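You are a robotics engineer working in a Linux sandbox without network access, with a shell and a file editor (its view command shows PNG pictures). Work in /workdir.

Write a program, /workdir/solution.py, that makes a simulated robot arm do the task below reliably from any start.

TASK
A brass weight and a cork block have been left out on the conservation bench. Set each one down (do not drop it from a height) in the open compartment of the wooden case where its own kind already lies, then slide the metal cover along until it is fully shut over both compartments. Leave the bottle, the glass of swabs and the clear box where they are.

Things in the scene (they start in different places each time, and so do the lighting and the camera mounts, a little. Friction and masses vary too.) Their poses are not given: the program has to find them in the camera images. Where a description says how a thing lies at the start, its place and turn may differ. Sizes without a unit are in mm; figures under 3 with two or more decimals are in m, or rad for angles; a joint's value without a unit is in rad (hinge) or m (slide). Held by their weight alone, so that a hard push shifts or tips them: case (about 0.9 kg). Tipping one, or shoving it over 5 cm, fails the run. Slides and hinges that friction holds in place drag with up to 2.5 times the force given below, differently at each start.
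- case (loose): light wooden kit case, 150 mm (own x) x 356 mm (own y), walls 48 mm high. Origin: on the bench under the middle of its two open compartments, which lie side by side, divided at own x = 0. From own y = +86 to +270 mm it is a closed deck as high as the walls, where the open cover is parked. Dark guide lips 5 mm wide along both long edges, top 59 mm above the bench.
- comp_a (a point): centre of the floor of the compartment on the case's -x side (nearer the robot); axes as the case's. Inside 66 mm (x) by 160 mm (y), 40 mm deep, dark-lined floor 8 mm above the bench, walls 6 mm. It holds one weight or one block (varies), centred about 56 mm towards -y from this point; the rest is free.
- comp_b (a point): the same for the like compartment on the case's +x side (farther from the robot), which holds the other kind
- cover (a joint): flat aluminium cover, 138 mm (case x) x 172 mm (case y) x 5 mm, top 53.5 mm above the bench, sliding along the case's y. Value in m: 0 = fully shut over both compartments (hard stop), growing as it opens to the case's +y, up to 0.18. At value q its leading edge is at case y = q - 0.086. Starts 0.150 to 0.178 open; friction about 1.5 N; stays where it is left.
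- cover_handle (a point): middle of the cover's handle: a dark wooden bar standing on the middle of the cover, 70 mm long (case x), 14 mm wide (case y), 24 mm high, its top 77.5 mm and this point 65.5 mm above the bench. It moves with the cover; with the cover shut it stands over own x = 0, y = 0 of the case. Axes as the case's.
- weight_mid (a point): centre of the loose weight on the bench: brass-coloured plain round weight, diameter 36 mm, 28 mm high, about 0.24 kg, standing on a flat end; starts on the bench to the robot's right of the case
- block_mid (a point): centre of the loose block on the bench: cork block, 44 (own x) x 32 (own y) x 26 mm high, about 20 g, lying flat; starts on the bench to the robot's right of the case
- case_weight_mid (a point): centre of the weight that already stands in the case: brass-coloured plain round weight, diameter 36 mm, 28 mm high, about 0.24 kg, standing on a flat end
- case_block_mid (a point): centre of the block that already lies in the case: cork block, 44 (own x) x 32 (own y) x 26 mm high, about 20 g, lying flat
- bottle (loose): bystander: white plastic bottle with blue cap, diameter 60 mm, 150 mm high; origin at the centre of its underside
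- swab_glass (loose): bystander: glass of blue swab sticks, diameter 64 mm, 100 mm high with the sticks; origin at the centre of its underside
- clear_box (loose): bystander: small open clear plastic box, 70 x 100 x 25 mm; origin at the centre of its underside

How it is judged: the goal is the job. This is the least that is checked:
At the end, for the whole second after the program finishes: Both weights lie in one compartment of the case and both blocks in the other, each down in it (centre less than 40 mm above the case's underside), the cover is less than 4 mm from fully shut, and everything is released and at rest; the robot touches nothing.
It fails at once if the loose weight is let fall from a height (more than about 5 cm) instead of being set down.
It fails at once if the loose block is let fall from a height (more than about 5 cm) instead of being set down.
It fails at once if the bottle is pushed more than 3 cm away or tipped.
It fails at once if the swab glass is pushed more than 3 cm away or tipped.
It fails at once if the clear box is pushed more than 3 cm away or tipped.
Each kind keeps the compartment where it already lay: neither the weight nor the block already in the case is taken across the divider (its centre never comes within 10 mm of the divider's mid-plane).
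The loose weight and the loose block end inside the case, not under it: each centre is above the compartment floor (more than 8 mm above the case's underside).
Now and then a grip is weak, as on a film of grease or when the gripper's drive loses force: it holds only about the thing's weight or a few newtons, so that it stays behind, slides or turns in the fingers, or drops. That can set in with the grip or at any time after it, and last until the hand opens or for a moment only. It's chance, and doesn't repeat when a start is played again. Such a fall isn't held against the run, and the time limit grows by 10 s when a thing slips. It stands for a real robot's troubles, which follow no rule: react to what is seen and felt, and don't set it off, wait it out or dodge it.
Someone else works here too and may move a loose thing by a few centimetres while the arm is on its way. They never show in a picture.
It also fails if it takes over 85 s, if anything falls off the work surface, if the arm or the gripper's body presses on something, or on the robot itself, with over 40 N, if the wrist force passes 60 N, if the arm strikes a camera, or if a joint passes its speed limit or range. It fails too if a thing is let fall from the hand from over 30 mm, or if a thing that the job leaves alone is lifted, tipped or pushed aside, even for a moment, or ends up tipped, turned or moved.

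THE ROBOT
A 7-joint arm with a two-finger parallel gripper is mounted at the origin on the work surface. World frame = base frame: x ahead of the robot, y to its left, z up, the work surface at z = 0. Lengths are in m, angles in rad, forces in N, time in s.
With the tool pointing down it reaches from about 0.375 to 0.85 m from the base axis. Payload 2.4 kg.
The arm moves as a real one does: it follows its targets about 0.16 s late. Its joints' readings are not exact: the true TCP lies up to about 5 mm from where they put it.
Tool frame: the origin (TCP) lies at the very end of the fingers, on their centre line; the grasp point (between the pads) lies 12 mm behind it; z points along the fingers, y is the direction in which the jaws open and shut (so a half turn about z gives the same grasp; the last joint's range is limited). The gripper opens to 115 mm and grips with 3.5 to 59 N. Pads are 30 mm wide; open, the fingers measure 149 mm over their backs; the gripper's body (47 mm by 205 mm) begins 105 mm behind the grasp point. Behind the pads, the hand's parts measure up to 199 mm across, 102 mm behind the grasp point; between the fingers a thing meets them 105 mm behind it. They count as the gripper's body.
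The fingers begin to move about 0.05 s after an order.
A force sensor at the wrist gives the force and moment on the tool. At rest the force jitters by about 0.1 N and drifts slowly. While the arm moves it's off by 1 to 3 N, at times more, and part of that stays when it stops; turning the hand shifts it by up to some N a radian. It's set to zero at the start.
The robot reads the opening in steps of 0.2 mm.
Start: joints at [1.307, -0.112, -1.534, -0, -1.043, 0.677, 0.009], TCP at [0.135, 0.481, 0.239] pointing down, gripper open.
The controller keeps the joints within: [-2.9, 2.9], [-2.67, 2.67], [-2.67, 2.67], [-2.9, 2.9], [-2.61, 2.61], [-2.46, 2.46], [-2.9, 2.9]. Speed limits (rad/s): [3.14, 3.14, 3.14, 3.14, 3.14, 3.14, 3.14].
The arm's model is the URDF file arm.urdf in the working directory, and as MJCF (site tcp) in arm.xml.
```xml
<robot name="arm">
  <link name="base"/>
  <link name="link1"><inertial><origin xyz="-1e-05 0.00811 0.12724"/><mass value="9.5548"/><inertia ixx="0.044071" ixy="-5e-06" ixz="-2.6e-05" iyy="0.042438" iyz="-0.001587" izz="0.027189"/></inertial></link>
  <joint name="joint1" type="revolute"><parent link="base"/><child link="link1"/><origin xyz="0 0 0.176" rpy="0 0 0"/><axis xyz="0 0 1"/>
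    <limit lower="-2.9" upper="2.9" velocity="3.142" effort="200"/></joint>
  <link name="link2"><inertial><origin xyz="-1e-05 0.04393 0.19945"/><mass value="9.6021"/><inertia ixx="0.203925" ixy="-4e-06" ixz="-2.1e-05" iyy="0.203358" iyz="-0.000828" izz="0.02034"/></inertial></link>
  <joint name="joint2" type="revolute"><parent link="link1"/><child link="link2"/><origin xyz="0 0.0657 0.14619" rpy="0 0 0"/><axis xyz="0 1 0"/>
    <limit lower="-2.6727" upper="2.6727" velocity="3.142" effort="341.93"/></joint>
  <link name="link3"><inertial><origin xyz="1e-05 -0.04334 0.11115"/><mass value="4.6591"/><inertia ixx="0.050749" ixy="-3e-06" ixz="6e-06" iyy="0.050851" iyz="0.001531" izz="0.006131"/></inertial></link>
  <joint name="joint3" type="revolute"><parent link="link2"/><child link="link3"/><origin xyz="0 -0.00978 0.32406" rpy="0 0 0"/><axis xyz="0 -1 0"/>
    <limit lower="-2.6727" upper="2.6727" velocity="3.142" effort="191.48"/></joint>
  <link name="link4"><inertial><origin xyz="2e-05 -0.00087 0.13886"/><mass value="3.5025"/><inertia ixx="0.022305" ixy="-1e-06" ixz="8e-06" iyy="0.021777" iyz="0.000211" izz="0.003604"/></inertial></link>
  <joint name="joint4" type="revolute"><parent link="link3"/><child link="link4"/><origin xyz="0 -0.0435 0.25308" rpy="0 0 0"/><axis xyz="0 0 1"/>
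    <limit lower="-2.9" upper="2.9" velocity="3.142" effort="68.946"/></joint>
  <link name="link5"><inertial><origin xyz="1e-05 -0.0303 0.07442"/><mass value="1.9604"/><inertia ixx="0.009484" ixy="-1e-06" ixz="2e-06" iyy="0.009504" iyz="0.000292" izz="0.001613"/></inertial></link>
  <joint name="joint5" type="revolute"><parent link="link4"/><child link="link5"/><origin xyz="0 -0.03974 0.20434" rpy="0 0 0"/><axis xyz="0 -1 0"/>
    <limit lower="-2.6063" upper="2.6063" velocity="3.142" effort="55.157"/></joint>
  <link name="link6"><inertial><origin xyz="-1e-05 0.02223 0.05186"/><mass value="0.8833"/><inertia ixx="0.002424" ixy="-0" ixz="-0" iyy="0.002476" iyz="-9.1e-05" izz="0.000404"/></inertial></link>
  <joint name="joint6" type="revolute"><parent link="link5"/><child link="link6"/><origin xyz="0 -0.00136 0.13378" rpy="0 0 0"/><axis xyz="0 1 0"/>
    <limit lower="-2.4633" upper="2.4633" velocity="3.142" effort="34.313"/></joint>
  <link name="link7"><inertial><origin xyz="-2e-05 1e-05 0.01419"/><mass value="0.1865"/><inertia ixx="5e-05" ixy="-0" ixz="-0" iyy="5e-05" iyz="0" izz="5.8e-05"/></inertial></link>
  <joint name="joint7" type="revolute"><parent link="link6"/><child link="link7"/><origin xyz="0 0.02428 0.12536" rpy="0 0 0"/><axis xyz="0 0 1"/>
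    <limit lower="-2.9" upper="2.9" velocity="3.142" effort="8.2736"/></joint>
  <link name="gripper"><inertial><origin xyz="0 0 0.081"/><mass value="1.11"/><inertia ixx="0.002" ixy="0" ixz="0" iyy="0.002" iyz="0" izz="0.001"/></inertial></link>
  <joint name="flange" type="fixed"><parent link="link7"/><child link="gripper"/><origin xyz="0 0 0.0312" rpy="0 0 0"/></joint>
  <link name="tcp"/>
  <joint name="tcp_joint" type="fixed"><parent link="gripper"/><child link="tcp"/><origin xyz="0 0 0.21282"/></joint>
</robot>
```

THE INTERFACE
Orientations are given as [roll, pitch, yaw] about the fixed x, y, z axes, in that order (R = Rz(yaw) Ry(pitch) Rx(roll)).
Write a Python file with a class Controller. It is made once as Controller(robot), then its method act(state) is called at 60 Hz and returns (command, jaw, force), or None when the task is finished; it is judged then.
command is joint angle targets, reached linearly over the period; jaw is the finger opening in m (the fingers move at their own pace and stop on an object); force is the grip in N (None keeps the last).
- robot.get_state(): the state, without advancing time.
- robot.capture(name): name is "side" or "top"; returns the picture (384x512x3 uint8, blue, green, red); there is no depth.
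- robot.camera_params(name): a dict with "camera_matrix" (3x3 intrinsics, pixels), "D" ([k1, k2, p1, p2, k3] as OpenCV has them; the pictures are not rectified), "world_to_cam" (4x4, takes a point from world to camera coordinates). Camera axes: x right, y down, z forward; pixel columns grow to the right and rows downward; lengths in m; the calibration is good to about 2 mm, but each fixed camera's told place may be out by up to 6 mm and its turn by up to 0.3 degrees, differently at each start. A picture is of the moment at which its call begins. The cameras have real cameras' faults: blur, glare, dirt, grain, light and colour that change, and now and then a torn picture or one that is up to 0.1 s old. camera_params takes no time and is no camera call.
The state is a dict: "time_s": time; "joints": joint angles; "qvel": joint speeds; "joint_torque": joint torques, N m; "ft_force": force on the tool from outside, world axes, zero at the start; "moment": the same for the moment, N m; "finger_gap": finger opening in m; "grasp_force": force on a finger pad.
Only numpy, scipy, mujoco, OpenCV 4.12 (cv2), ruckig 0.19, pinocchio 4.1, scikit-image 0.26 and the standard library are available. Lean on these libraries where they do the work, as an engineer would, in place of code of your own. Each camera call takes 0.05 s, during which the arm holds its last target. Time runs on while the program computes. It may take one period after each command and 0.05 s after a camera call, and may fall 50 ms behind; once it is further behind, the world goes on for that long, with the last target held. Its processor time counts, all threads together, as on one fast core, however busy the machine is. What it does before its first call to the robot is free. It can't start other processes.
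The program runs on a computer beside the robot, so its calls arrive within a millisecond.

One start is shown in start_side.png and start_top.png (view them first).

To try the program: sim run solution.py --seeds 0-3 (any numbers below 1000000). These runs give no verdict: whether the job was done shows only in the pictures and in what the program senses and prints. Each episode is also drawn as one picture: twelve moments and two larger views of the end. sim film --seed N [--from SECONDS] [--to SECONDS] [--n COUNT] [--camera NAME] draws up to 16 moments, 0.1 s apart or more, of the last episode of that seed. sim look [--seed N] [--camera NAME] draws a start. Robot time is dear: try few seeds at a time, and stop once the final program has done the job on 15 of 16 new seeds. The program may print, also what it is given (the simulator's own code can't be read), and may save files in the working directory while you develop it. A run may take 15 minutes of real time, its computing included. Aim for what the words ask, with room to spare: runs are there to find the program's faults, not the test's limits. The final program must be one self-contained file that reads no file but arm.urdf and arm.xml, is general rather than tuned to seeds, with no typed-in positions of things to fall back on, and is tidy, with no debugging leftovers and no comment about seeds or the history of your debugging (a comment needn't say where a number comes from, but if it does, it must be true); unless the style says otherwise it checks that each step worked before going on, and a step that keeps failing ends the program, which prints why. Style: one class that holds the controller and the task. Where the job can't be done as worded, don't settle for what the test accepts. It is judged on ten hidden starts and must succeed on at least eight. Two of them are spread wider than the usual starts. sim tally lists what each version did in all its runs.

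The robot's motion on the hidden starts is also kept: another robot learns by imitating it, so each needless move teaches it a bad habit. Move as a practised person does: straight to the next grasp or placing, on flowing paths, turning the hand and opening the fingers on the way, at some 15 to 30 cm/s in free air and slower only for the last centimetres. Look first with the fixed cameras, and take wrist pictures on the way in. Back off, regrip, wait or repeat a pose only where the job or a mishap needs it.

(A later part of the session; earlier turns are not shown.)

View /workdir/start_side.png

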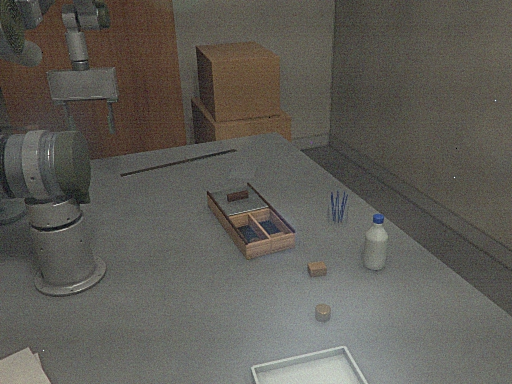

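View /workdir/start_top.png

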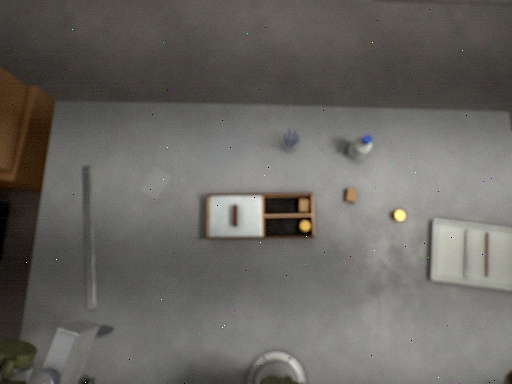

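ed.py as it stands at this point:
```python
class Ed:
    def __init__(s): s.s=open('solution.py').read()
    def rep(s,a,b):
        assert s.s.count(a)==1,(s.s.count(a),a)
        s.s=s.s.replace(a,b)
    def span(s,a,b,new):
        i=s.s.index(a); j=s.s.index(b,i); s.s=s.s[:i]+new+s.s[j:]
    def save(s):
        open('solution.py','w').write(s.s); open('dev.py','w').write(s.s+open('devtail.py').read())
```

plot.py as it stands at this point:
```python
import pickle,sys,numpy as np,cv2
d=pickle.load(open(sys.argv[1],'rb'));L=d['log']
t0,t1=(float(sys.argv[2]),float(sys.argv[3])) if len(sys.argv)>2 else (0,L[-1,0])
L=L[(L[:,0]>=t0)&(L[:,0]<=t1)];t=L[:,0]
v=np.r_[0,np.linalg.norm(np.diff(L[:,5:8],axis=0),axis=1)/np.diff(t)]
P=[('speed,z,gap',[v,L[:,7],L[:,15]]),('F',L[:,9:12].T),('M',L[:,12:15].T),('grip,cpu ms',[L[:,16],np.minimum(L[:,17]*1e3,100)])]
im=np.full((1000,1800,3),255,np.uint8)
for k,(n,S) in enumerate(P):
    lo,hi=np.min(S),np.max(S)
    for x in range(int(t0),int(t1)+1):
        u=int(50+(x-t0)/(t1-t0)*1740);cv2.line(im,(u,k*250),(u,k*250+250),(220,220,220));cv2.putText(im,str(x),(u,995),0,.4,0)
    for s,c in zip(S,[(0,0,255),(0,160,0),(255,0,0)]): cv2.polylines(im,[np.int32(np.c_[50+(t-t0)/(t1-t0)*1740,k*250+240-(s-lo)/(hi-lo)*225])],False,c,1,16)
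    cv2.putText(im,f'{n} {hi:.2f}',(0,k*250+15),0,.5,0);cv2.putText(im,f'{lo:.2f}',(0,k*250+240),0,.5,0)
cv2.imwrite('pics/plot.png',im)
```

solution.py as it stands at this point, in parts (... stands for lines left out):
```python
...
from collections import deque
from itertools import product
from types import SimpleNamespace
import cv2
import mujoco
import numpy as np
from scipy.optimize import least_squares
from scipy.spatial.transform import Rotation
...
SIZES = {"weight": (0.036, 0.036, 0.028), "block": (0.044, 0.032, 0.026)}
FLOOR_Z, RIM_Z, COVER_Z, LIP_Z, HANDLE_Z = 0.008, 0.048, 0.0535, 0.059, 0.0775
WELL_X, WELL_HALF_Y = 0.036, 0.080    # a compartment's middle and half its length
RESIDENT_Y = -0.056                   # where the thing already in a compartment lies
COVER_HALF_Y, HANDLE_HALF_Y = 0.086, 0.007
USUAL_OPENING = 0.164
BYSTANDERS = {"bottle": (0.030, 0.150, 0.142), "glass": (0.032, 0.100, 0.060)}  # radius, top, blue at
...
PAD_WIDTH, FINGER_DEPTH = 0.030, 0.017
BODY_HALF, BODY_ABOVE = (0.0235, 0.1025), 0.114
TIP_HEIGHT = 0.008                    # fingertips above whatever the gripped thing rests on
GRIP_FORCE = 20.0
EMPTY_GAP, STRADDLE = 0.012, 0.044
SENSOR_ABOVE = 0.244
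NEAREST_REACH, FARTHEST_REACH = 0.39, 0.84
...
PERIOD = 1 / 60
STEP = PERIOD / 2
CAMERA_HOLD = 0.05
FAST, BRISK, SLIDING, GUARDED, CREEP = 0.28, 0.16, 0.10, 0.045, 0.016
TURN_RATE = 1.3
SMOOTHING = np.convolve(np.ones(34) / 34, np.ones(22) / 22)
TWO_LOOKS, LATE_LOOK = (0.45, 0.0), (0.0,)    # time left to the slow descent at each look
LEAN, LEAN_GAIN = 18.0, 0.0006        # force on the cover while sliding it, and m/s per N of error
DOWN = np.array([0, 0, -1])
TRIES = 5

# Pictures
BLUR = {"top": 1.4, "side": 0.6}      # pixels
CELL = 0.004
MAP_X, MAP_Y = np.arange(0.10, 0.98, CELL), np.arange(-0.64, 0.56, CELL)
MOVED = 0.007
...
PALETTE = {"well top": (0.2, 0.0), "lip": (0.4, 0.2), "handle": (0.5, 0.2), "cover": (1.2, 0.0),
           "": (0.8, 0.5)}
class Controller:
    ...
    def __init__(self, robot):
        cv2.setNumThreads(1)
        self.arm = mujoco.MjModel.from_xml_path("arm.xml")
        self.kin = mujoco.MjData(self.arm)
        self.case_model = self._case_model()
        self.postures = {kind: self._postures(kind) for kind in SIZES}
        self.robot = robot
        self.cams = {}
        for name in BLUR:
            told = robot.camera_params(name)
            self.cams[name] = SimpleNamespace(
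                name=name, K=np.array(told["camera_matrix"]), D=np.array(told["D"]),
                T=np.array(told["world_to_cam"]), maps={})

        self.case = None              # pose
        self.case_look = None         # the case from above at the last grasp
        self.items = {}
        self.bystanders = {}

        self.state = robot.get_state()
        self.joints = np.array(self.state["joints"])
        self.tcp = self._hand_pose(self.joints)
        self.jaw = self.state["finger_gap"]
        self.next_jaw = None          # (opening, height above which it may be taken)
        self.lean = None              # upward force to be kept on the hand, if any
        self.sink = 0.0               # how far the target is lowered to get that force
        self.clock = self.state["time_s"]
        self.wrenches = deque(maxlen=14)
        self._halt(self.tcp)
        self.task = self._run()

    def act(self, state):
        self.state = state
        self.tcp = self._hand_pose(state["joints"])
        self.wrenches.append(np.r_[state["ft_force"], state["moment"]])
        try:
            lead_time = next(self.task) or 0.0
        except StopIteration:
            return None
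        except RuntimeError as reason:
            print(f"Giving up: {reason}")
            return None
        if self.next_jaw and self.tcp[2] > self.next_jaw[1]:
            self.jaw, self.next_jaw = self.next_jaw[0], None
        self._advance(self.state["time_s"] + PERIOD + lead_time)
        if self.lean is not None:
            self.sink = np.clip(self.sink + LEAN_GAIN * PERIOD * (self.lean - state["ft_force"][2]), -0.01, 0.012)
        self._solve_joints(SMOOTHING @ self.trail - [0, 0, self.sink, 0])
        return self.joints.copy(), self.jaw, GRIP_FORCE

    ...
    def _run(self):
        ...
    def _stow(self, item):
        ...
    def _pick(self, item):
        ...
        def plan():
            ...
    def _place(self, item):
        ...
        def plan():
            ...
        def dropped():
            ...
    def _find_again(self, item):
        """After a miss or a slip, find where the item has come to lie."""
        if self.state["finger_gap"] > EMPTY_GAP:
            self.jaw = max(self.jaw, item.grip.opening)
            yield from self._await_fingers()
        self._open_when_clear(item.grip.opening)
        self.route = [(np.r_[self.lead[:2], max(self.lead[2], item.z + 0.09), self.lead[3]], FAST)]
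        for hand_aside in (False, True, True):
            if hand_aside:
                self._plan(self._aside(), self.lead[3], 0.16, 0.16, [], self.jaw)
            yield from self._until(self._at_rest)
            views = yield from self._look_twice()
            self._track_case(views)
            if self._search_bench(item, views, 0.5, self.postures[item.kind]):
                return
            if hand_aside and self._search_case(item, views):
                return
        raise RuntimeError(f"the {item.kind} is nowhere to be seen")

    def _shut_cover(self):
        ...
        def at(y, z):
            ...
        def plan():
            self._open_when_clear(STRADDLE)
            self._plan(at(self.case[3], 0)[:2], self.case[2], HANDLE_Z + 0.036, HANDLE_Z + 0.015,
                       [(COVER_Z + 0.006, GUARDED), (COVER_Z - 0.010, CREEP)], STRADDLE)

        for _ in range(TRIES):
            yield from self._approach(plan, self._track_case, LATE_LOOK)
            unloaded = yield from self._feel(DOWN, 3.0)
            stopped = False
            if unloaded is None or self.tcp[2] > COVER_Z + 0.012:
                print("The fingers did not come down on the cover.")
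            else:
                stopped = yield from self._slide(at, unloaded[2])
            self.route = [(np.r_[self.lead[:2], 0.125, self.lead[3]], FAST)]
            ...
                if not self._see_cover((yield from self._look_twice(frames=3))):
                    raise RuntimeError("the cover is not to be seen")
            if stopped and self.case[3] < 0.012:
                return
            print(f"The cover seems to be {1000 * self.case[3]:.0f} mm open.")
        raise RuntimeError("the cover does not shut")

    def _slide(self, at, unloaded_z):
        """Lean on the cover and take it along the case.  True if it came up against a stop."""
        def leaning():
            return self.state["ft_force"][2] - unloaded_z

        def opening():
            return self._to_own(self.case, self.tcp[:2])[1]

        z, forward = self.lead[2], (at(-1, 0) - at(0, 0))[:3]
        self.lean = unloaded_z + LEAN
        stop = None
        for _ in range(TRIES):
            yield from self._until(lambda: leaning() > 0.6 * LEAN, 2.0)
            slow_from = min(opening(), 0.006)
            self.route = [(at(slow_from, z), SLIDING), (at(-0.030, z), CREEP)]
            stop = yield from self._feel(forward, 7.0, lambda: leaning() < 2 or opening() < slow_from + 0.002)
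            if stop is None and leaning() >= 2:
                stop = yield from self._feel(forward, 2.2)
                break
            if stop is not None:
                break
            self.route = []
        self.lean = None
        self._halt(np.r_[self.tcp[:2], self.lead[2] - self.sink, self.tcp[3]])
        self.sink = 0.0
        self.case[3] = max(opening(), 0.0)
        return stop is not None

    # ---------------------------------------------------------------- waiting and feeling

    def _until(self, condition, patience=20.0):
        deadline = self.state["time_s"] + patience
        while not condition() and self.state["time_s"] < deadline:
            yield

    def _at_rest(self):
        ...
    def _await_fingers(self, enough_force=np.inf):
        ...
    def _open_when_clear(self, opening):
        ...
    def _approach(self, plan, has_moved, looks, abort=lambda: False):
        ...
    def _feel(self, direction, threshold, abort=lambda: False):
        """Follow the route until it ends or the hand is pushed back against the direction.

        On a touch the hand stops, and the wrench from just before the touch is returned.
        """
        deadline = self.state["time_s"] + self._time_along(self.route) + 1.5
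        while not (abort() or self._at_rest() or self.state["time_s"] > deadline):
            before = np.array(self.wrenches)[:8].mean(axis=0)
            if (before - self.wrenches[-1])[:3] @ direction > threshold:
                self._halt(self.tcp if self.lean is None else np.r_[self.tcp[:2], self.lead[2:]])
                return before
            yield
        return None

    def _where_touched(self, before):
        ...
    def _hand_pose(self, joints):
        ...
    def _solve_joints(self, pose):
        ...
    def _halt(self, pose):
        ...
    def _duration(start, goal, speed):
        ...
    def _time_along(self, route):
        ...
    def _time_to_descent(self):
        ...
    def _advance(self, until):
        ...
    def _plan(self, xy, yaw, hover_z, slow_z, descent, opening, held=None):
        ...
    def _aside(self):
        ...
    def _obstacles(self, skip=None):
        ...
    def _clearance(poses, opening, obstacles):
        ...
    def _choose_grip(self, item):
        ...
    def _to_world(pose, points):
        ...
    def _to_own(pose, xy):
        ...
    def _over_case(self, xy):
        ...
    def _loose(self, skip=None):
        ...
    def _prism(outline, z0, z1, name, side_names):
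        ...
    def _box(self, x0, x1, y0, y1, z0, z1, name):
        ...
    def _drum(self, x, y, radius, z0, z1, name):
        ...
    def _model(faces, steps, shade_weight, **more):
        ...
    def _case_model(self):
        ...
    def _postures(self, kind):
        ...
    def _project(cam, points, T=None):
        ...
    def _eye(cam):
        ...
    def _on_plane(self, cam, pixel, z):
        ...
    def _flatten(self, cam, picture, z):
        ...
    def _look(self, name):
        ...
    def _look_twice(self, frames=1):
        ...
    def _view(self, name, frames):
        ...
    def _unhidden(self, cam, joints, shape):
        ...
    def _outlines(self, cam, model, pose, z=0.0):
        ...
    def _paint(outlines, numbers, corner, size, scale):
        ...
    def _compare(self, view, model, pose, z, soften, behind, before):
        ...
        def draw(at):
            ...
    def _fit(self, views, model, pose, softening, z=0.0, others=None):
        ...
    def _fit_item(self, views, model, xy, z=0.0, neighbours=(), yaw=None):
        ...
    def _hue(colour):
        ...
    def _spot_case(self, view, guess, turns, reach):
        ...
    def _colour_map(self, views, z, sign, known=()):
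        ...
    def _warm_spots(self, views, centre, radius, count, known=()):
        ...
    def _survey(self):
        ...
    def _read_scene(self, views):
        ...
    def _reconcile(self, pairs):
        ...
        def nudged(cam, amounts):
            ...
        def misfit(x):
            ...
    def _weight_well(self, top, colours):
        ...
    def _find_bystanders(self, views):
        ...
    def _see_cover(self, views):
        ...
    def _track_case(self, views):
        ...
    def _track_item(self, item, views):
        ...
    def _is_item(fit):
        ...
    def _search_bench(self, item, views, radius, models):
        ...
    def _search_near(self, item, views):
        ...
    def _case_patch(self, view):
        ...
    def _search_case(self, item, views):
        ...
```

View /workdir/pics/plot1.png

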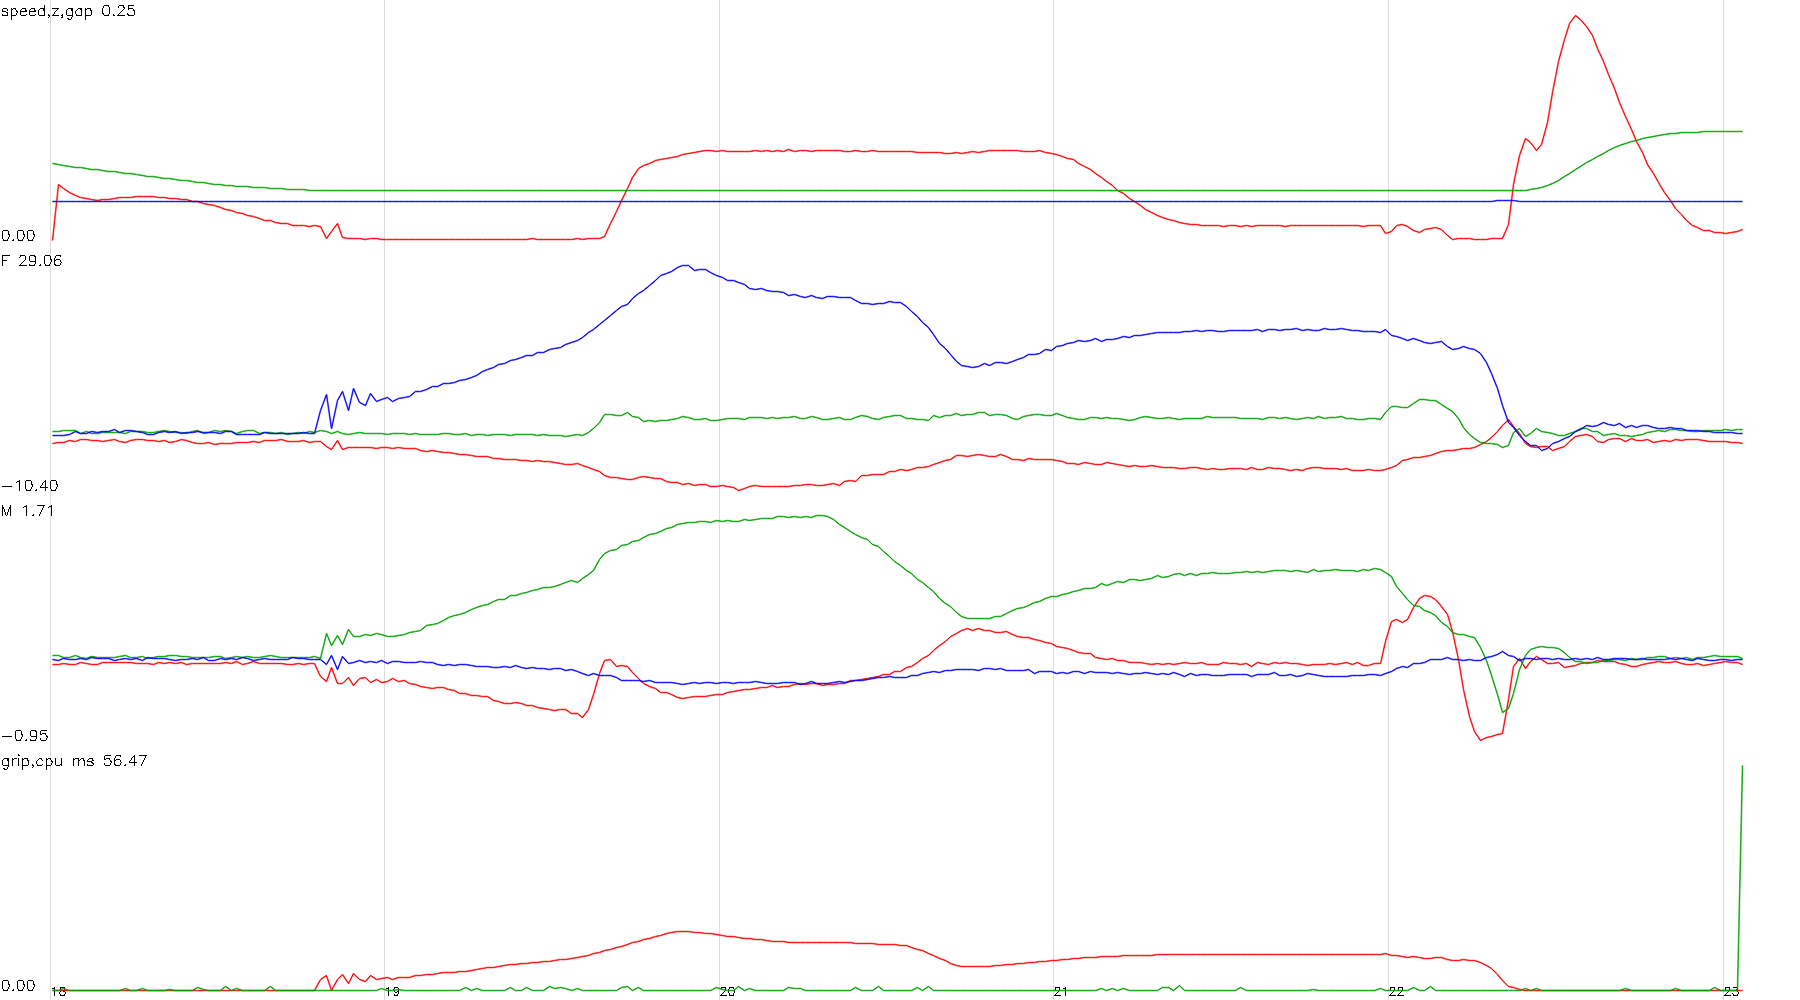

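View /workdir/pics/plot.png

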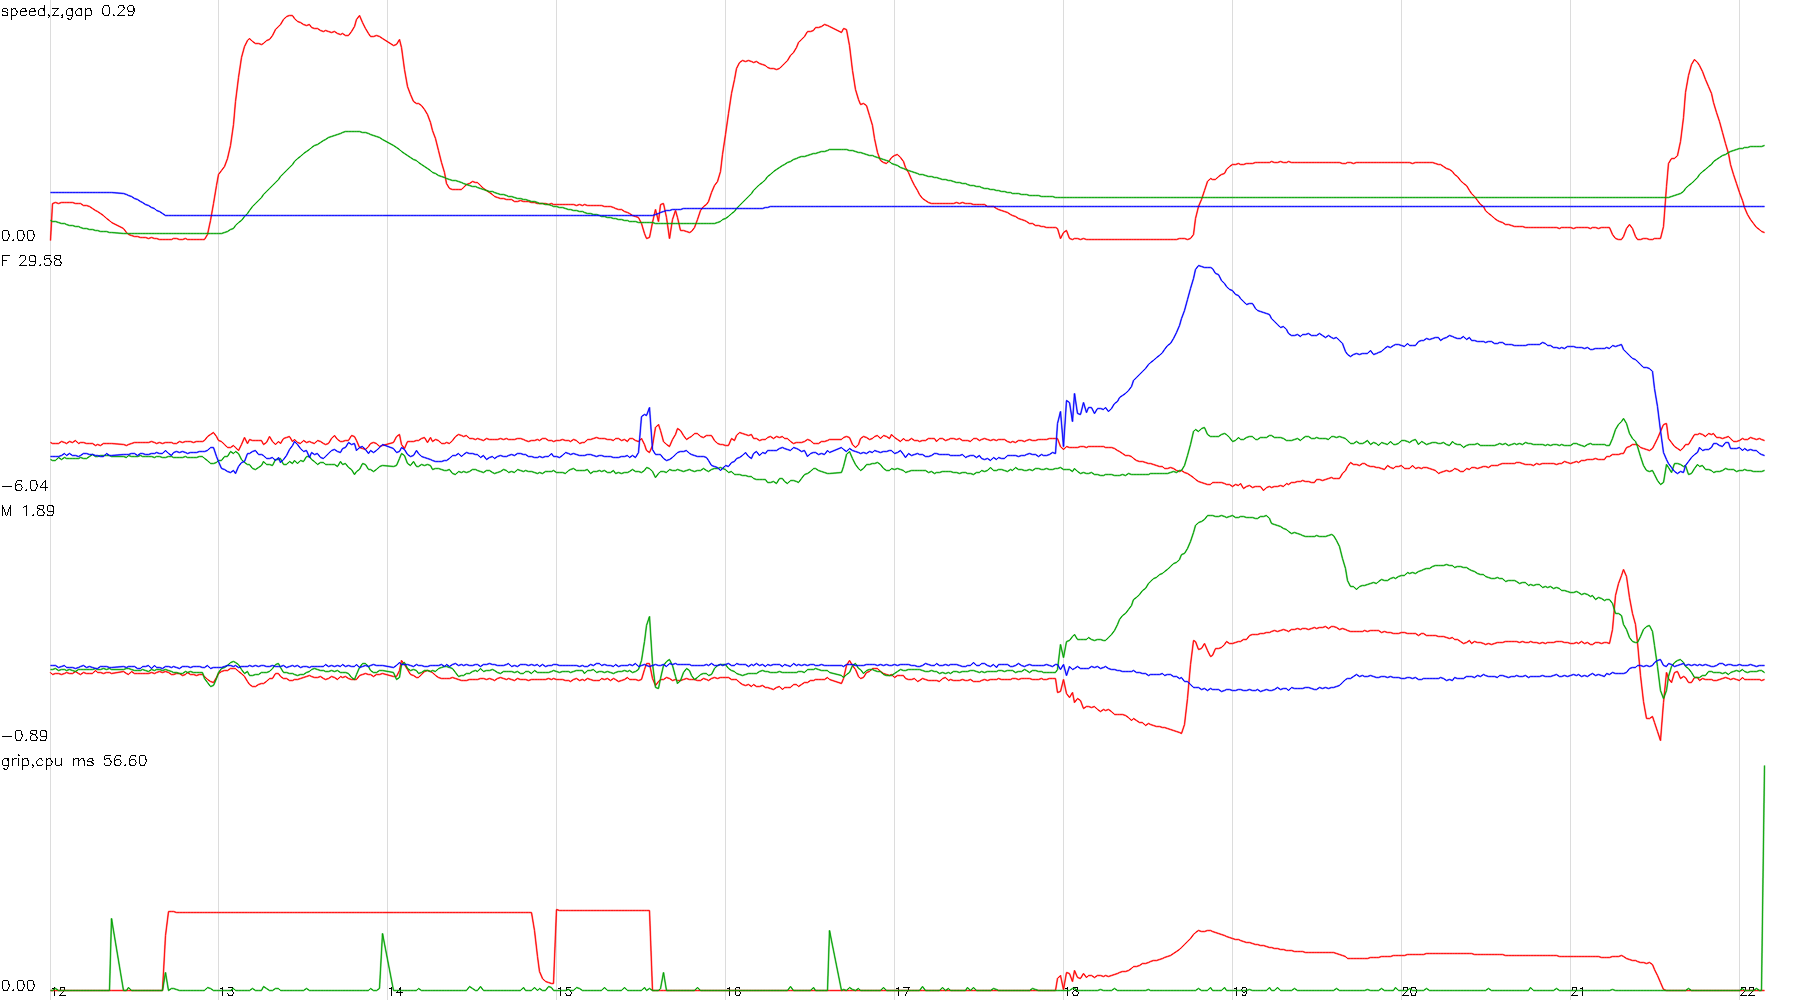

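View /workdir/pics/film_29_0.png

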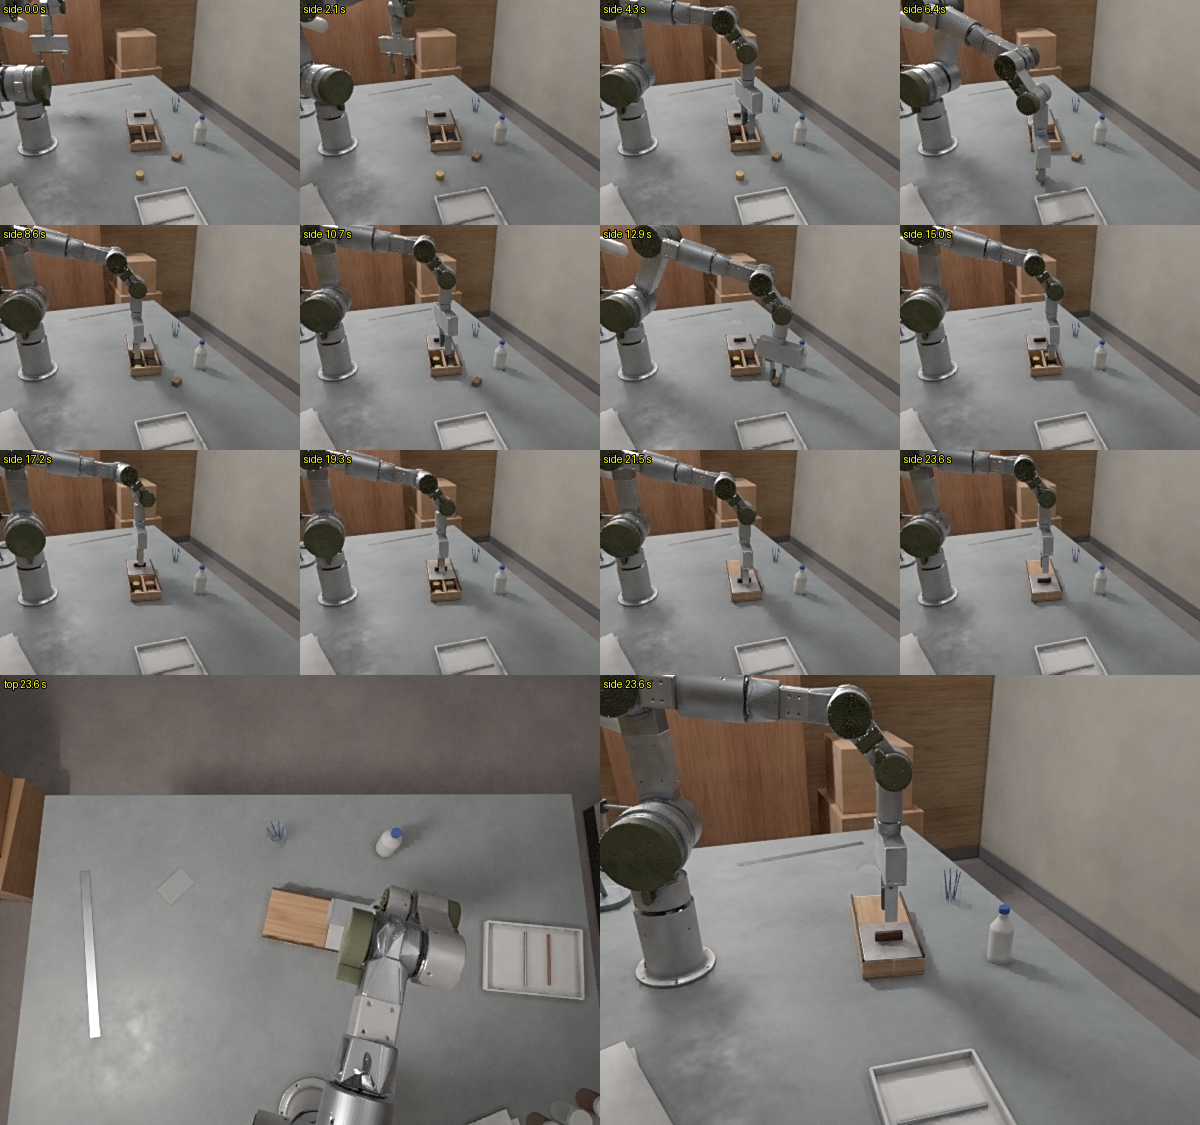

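```bash
cd /workdir; python3 - <<'E'
from ed import Ed
e=Ed()
e.span("    def _slide(self","    # ---------------------------------------------------------------- waiting",'''    def _slide(self, at, unloaded):
        """Lean on the cover and take it along the case.  True if it came up against a stop."""
        def leaning():
            return self.state["ft_force"][2] - unloaded[2]

        def opening():
            return self._to_own(self.case, self.tcp[:2])[1]

        z, forward = self.lead[2], (at(-1, 0) - at(0, 0))[:3]
        self.lean = SimpleNamespace(force=unloaded[:3] - LEAN * DOWN, axes=np.eye(3) - np.outer(forward, forward))
        self.give = 0.002 * DOWN
        stop = None
        for _ in range(TRIES):
            yield from self._until(lambda: leaning() > 0.45 * LEAN, 2.0)
            slow_from = min(opening(), 0.005)
            self.route = [(at(slow_from, z), SLIDING), (at(-0.030, z), CREEP)]
            stop = yield from self._feel(forward, 7.0, lambda: leaning() < 2 or opening() < slow_from + 0.003)
            if stop is None and leaning() >= 2:
                stop = yield from self._feel(forward, 2.0)
            if stop is not None or leaning() >= 2:
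                break
            self.route = []
        # Keep a little forward push while lifting off, so as not to draw the cover back.
        self._halt(np.r_[self.tcp[:3] + 0.002 * forward, self.tcp[3]])
        self.lean, self.give = None, np.zeros(3)
        self.case[3] = max(opening(), 0.0)
        return stop is not None

''')
e.rep("unloaded[2])\n            self.route","unloaded)\n            self.route")
e.rep("self._halt(self.tcp if self.lean is None else np.r_[self.tcp[:2], self.lead[2:]])","self._halt(self.tcp)")
e.span("        if self.lean is not None:","        return self.joints.copy()",'''        if self.lean:
            excess = self.lean.axes @ (state["ft_force"] - self.lean.force)
            self.give = np.clip(self.give + LEAN_GAIN * PERIOD * excess, -0.012, 0.012)
        self._solve_joints(SMOOTHING @ self.trail + [*self.give, 0])
''')
e.span("        self.lean = None              #","        self.clock = self","""        self.lean = None              # force to be kept on the hand, and along which axes
        self.give = np.zeros(3)       # shift of the target that keeps that force
""")
e.rep("18.0, 0.0006","18.0, 0.0007")
e.save()
E
sim run dev.py --seeds 2-5 | cut -c1-190
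```

```text
seed 2: ran (23.53 s, 0.43 s of it while the program computed)
  peaks (forces smoothed over 0.04 s; joint_speed as a share of its limit): {'wrist_N': 28.04, 'joint_speed': 0.31}; upsets: ['weight was moved 19 mm at 3.7 s']
  printed:
    0.32 None [ 559.7 -100.   -10.2  165.7] [array([ 591.4, -245.3,    0. ]), array([ 343.4, -288.1,   -9.8])] [array([ 756., -208.]), array([840., -72.])]
    4.15 The weight has moved by 19 mm.
    5.83 feel 3.5 tcp [ 607.5 -254.4    9.8] own [  74.3 -143.5] gap 66.1 False
    9.20 feel 3.0 tcp [598.9 -85.8  16.1] own [36.1 20.9] gap 35.3 [-0.9 -0.6 -2.9]
    12.12 feel 3.5 tcp [ 343.1 -289.2   10.1] own [-179.8 -224.5] gap 62.0 False
    16.03 feel 3.0 tcp [527.9 -74.   12.1] own [-35.9  19.9] gap 32.0 False
    18.53 feel 3.0 tcp [589.2  62.8  55.6] own [  0.3 165.5] gap 43.9 [-0.9 -0.5 -0.3]
    18.55 feel 7.0 tcp [589.3  62.8  55.7] own [  0.3 165.5] gap 43.9 False
    20.68 feel 7.0 tcp [560.3 -92.4  55.4] own [-0.8  7.6] gap 43.9 False
    21.23 feel 2.0 tcp [ 558.6 -101.1   55.5] own [-0.9 -1.3] gap 43.9 [-1.1  3.6 17.5]
    22.23 cover seen True [ 557.2 -107.9  -10.4    7. ]
    22.23 Done: weight and block are in the case and the cover is shut.
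    /workdir/logs/557_18130.pkl
seed 3: ran (23.1 s, 0.43 s of it while the program computed)
  peaks (forces smoothed over 0.04 s; joint_speed as a share of its limit): {'wrist_N': 28.3, 'joint_speed': 0.22}; upsets: ['weight was moved 25 mm at 3.7 s']
  printed:
    0.32 None [506.  -45.9   2.  150. ] [array([ 473. , -413.4,    0. ]), array([ 536.7, -317.9,  -13.3])] [array([ 728., -276.]), array([ 808., -156.])]
    4.05 The weight has moved by 26 mm.
    5.67 feel 3.5 tcp [ 459.9 -390.8    9.8] own [ -57.9 -343.1] gap 66.1 False
    9.58 feel 3.0 tcp [469.6 -34.1  16. ] own [-35.9  13. ] gap 35.3 [-0.3 -1.  -2.7]
    12.38 feel 3.5 tcp [ 535.4 -318.     9.9] own [  20.  -272.9] gap 62.0 False
    15.77 feel 3.0 tcp [541.6 -32.7  20. ] own [36.1 12. ] gap 31.7 [ 0.2 -0.7 -1. ]
    18.22 feel 3.0 tcp [501.  104.3  55.4] own [  0.2 150.3] gap 43.9 [-0.1 -1.1 -0.7]
    18.23 feel 7.0 tcp [501.  104.3  55.5] own [  0.2 150.3] gap 43.9 False
    20.20 feel 7.0 tcp [505.3 -38.4  55.3] own [-0.5  7.5] gap 43.9 False
    20.80 feel 2.0 tcp [505.6 -48.3  55.3] own [-0.5 -2.3] gap 43.9 [ 0.5  1.8 18.2]
    21.80 cover seen True [505.1 -54.4   2.1   1.6]
    21.80 Done: weight and block are in the case and the cover is shut.
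    /workdir/logs/505_18128.pkl
seed 4: ran (22.09 s, 0.44 s of it while the program computed)
  peaks (forces smoothed over 0.04 s; joint_speed as a share of its limit): {'wrist_N': 26.93, 'joint_speed': 0.21}
  printed:
    0.32 None [582.3 -53.1 -10.6 165.6] [array([ 477.3, -201.5,    0. ]), array([ 524.3, -285.8,  -15.3])] [array([ 784., -260.]), array([824., 100.])]
    4.91 feel 3.5 tcp [ 476.8 -201.8    9.9] own [ -76.4 -165.6] gap 66.1 False
    8.31 feel 3.0 tcp [621.6 -39.2  16.5] own [36.1 20.8] gap 35.5 [ 0.4  1.7 -2.7]
    11.01 feel 3.5 tcp [ 523.9 -285.9    9.9] own [ -14.6 -239.7] gap 62.0 False
    14.56 feel 3.0 tcp [550.9 -26.9  16.1] own [-35.7  19.9] gap 31.8 [ 0.3  1.7 -0.6]
    17.04 feel 3.0 tcp [613.  109.4  55.6] own [  0.3 165.3] gap 43.9 [ 0.1  1.7 -0.4]
    17.06 feel 7.0 tcp [613.1 109.4  55.7] own [  0.3 165.4] gap 43.9 False
    19.19 feel 7.0 tcp [583.3 -45.3  55.5] own [-0.4  7.8] gap 43.9 False
    19.77 feel 2.0 tcp [581.5 -54.6  55.5] own [-0.5 -1.7] gap 43.9 [-0.1  5.  17.4]
    20.79 cover seen True [584.2 -50.  -10.6  -6.8]
    20.79 Done: weight and block are in the case and the cover is shut.
    /workdir/logs/584_18127.pkl
seed 5: ran (27.05 s, 0.5 s of it while the program computed)
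  peaks (forces smoothed over 0.04 s; joint_speed as a share of its limit): {'wrist_N': 26.49, 'joint_speed': 0.22}
  printed:
    0.32 None [542.5  79.8  -5.2 148.2] [array([ 420.9, -238.9,    0. ]), array([ 600.6, -346.7,  -31. ])] [array([ 864., -164.]), array([800., 100.])]
    4.92 feel 3.5 tcp [ 420.4 -239.1   10. ] own [ -92.8 -328.7] gap 66.1 False
    8.82 feel 3.0 tcp [579.5  88.7  16.5] own [36.  12.2] gap 35.5 [ 1.5 -0.7 -2.5]
    12.14 feel 3.5 tcp [ 600.3 -346.9    9.8] own [  96.2 -419.7] gap 62.0 False
    13.04 feel 3.0 tcp [ 596.7 -337.9   47.9] own [  91.8 -411.1] gap 11.0 False
    13.04 The block slipped out of the fingers.
    15.40 feel 3.5 tcp [ 595.7 -338.     9.9] own [  90.7 -411.2] gap 62.0 False
    19.62 feel 3.0 tcp [507.7  94.1  15.9] own [-36.   11.1] gap 31.8 [ 1.5 -0.9 -0.4]
    22.07 feel 3.0 tcp [556.  227.4  55.6] own [  0.  148.2] gap 43.9 [ 1.4 -0.7 -0.5]
    22.08 feel 7.0 tcp [556.  227.4  55.7] own [  0.1 148.3] gap 43.9 False
    24.07 feel 7.0 tcp [542.1  87.9  55.5] own [-1.2  8. ] gap 43.9 False
    24.78 feel 2.0 tcp [540.9  76.6  55.5] own [-1.3 -3.3] gap 43.9 [ 0.7  2.9 16.9]
    25.75 cover seen True [538.7  65.3  -5.4   9.7]
    25.75 Done: weight and block are in the case and the cover is shut.
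    /workdir/logs/538_18133.pkl
seed 2 drawn, picture: /workdir/pics/film_33_2.png
seed 3 drawn, picture: /workdir/pics/film_33_3.png
seed 4 drawn, picture: /workdir/pics/film_33_4.png
seed 5 drawn, picture: /workdir/pics/film_33_5.png
4 run
```

```bash
cd /workdir; cat > ends.py <<'E'
import pickle,sys,numpy as np,cv2
from solution import *
np.set_printoptions(precision=1,suppress=True,linewidth=200)
sc=np.array([1e3,1e3,57.3,1e3])
class R:
    def __init__(s,d): s.d=d; s.k=0; s.st=d['pics'][0][3]
    def camera_params(s,n): return s.d['cam'][n]
    def get_state(s): return s.st
    def capture(s,n): p=s.d['pics'][s.k]; assert p[1]==n; s.k+=1; return p[2]
def load(f):
    d=pickle.load(open(f,'rb')); r=R(d); c=Controller(r); c._read_scene([c._view(n,3) for n in c.cams]); return d,r,c
def view(c,r,k):
    r.k=k%len(r.d['pics']); p=r.d['pics'][k]; r.st=c.state=p[3]; return c._view(p[1],1)
if __name__=='__main__':
  rows=[]
  for f in sys.argv[1:]:
    d,r,c=load(f); vs=[view(c,r,-2),view(c,r,-1)]; p0=np.r_[c.case[:3],0]
    o=f
    for nm,v in(('top',vs[:1]),('side',vs[1:]),('both',vs)):
        fit=c._fit(v,c.case_model,p0,[2,1,0,0]); o+=f' {nm} {(fit.pose-p0)*sc} {fit.score:.2f}'
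    print(o); row=[]
    for v,k in zip(vs,(-2,-1)):
        P=c._outlines(v.cam,c.case_model,p0); m=np.vstack([a for a,_ in P]); m=((m.min(0)+m.max(0))/2).astype(int)-[64,48]
        im=d['pics'][k][2].copy(); im[...,0]=np.where(v.seen>0,im[...,0],200)
        im=cv2.resize(im[m[1]:m[1]+96,m[0]:m[0]+128],None,fx=4,fy=4,interpolation=cv2.INTER_CUBIC)
        for a,l in P:
            if l in('cover top','handle top','case -y','case top'):
                for p in a: cv2.circle(im,np.rint((p-m+.5)*4-.5).astype(int).tolist(),2,(0,255,0),-1)
        row.append(im)
    rows.append(np.hstack(row))
  if len(rows)%2: rows.append(rows[0]*0)
  cv2.imwrite('pics/e.png',np.vstack([np.hstack(rows[i:i+2]) for i in range(0,len(rows),2)]))
E
python3 ends.py logs/503_18066.pkl logs/647_18064.pkl logs/557_18130.pkl logs/505_18128.pkl logs/584_18127.pkl logs/538_18133.pkl; python3 plot.py logs/557_18130.pkl 12 22.3
```

View /workdir/pics/e.png

View /workdir/pics/plot.png

```text
logs/503_18066.pkl top [ 2.6 -4.4  0.1  2.5] 0.86 side [ 0.7 -6.   0.1  1.6] 0.78 both [ 1.1 -4.8  0.   1.1] 0.82
logs/647_18064.pkl top [ 2.8 -0.5  0.3  0. ] 0.92 side [ 1.3 -1.9  0.2 -3.1] 0.88 both [ 1.7 -0.8  0.2 -4.1] 0.90
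logs/557_18130.pkl top [-1.3  0.3 -0.2  0.6] 0.96 side [-2.4 -5.5 -0.3  4.6] 0.91 both [-1.1 -0.5 -0.1  0.3] 0.93
logs/505_18128.pkl top [-0.5 -2.2  0.3  2.5] 0.90 side [-1.  -6.8  0.   2.5] 0.80 both [-1.2 -2.7  0.1 -0.4] 0.85
logs/584_18127.pkl top [-0.4 -1.4 -0.1  7.8] 0.90 side [ 1.3  1.6  0.  -5.1] 0.73 both [ 0.6 -0.7  0.  -2.1] 0.81
logs/538_18133.pkl top [ 1.2 -2.3 -0.1  0. ] 0.71 side [ -3.6 -11.5  -0.3   9.6] 0.77 both [-0.4 -2.6 -0.3  1.1] 0.73
```

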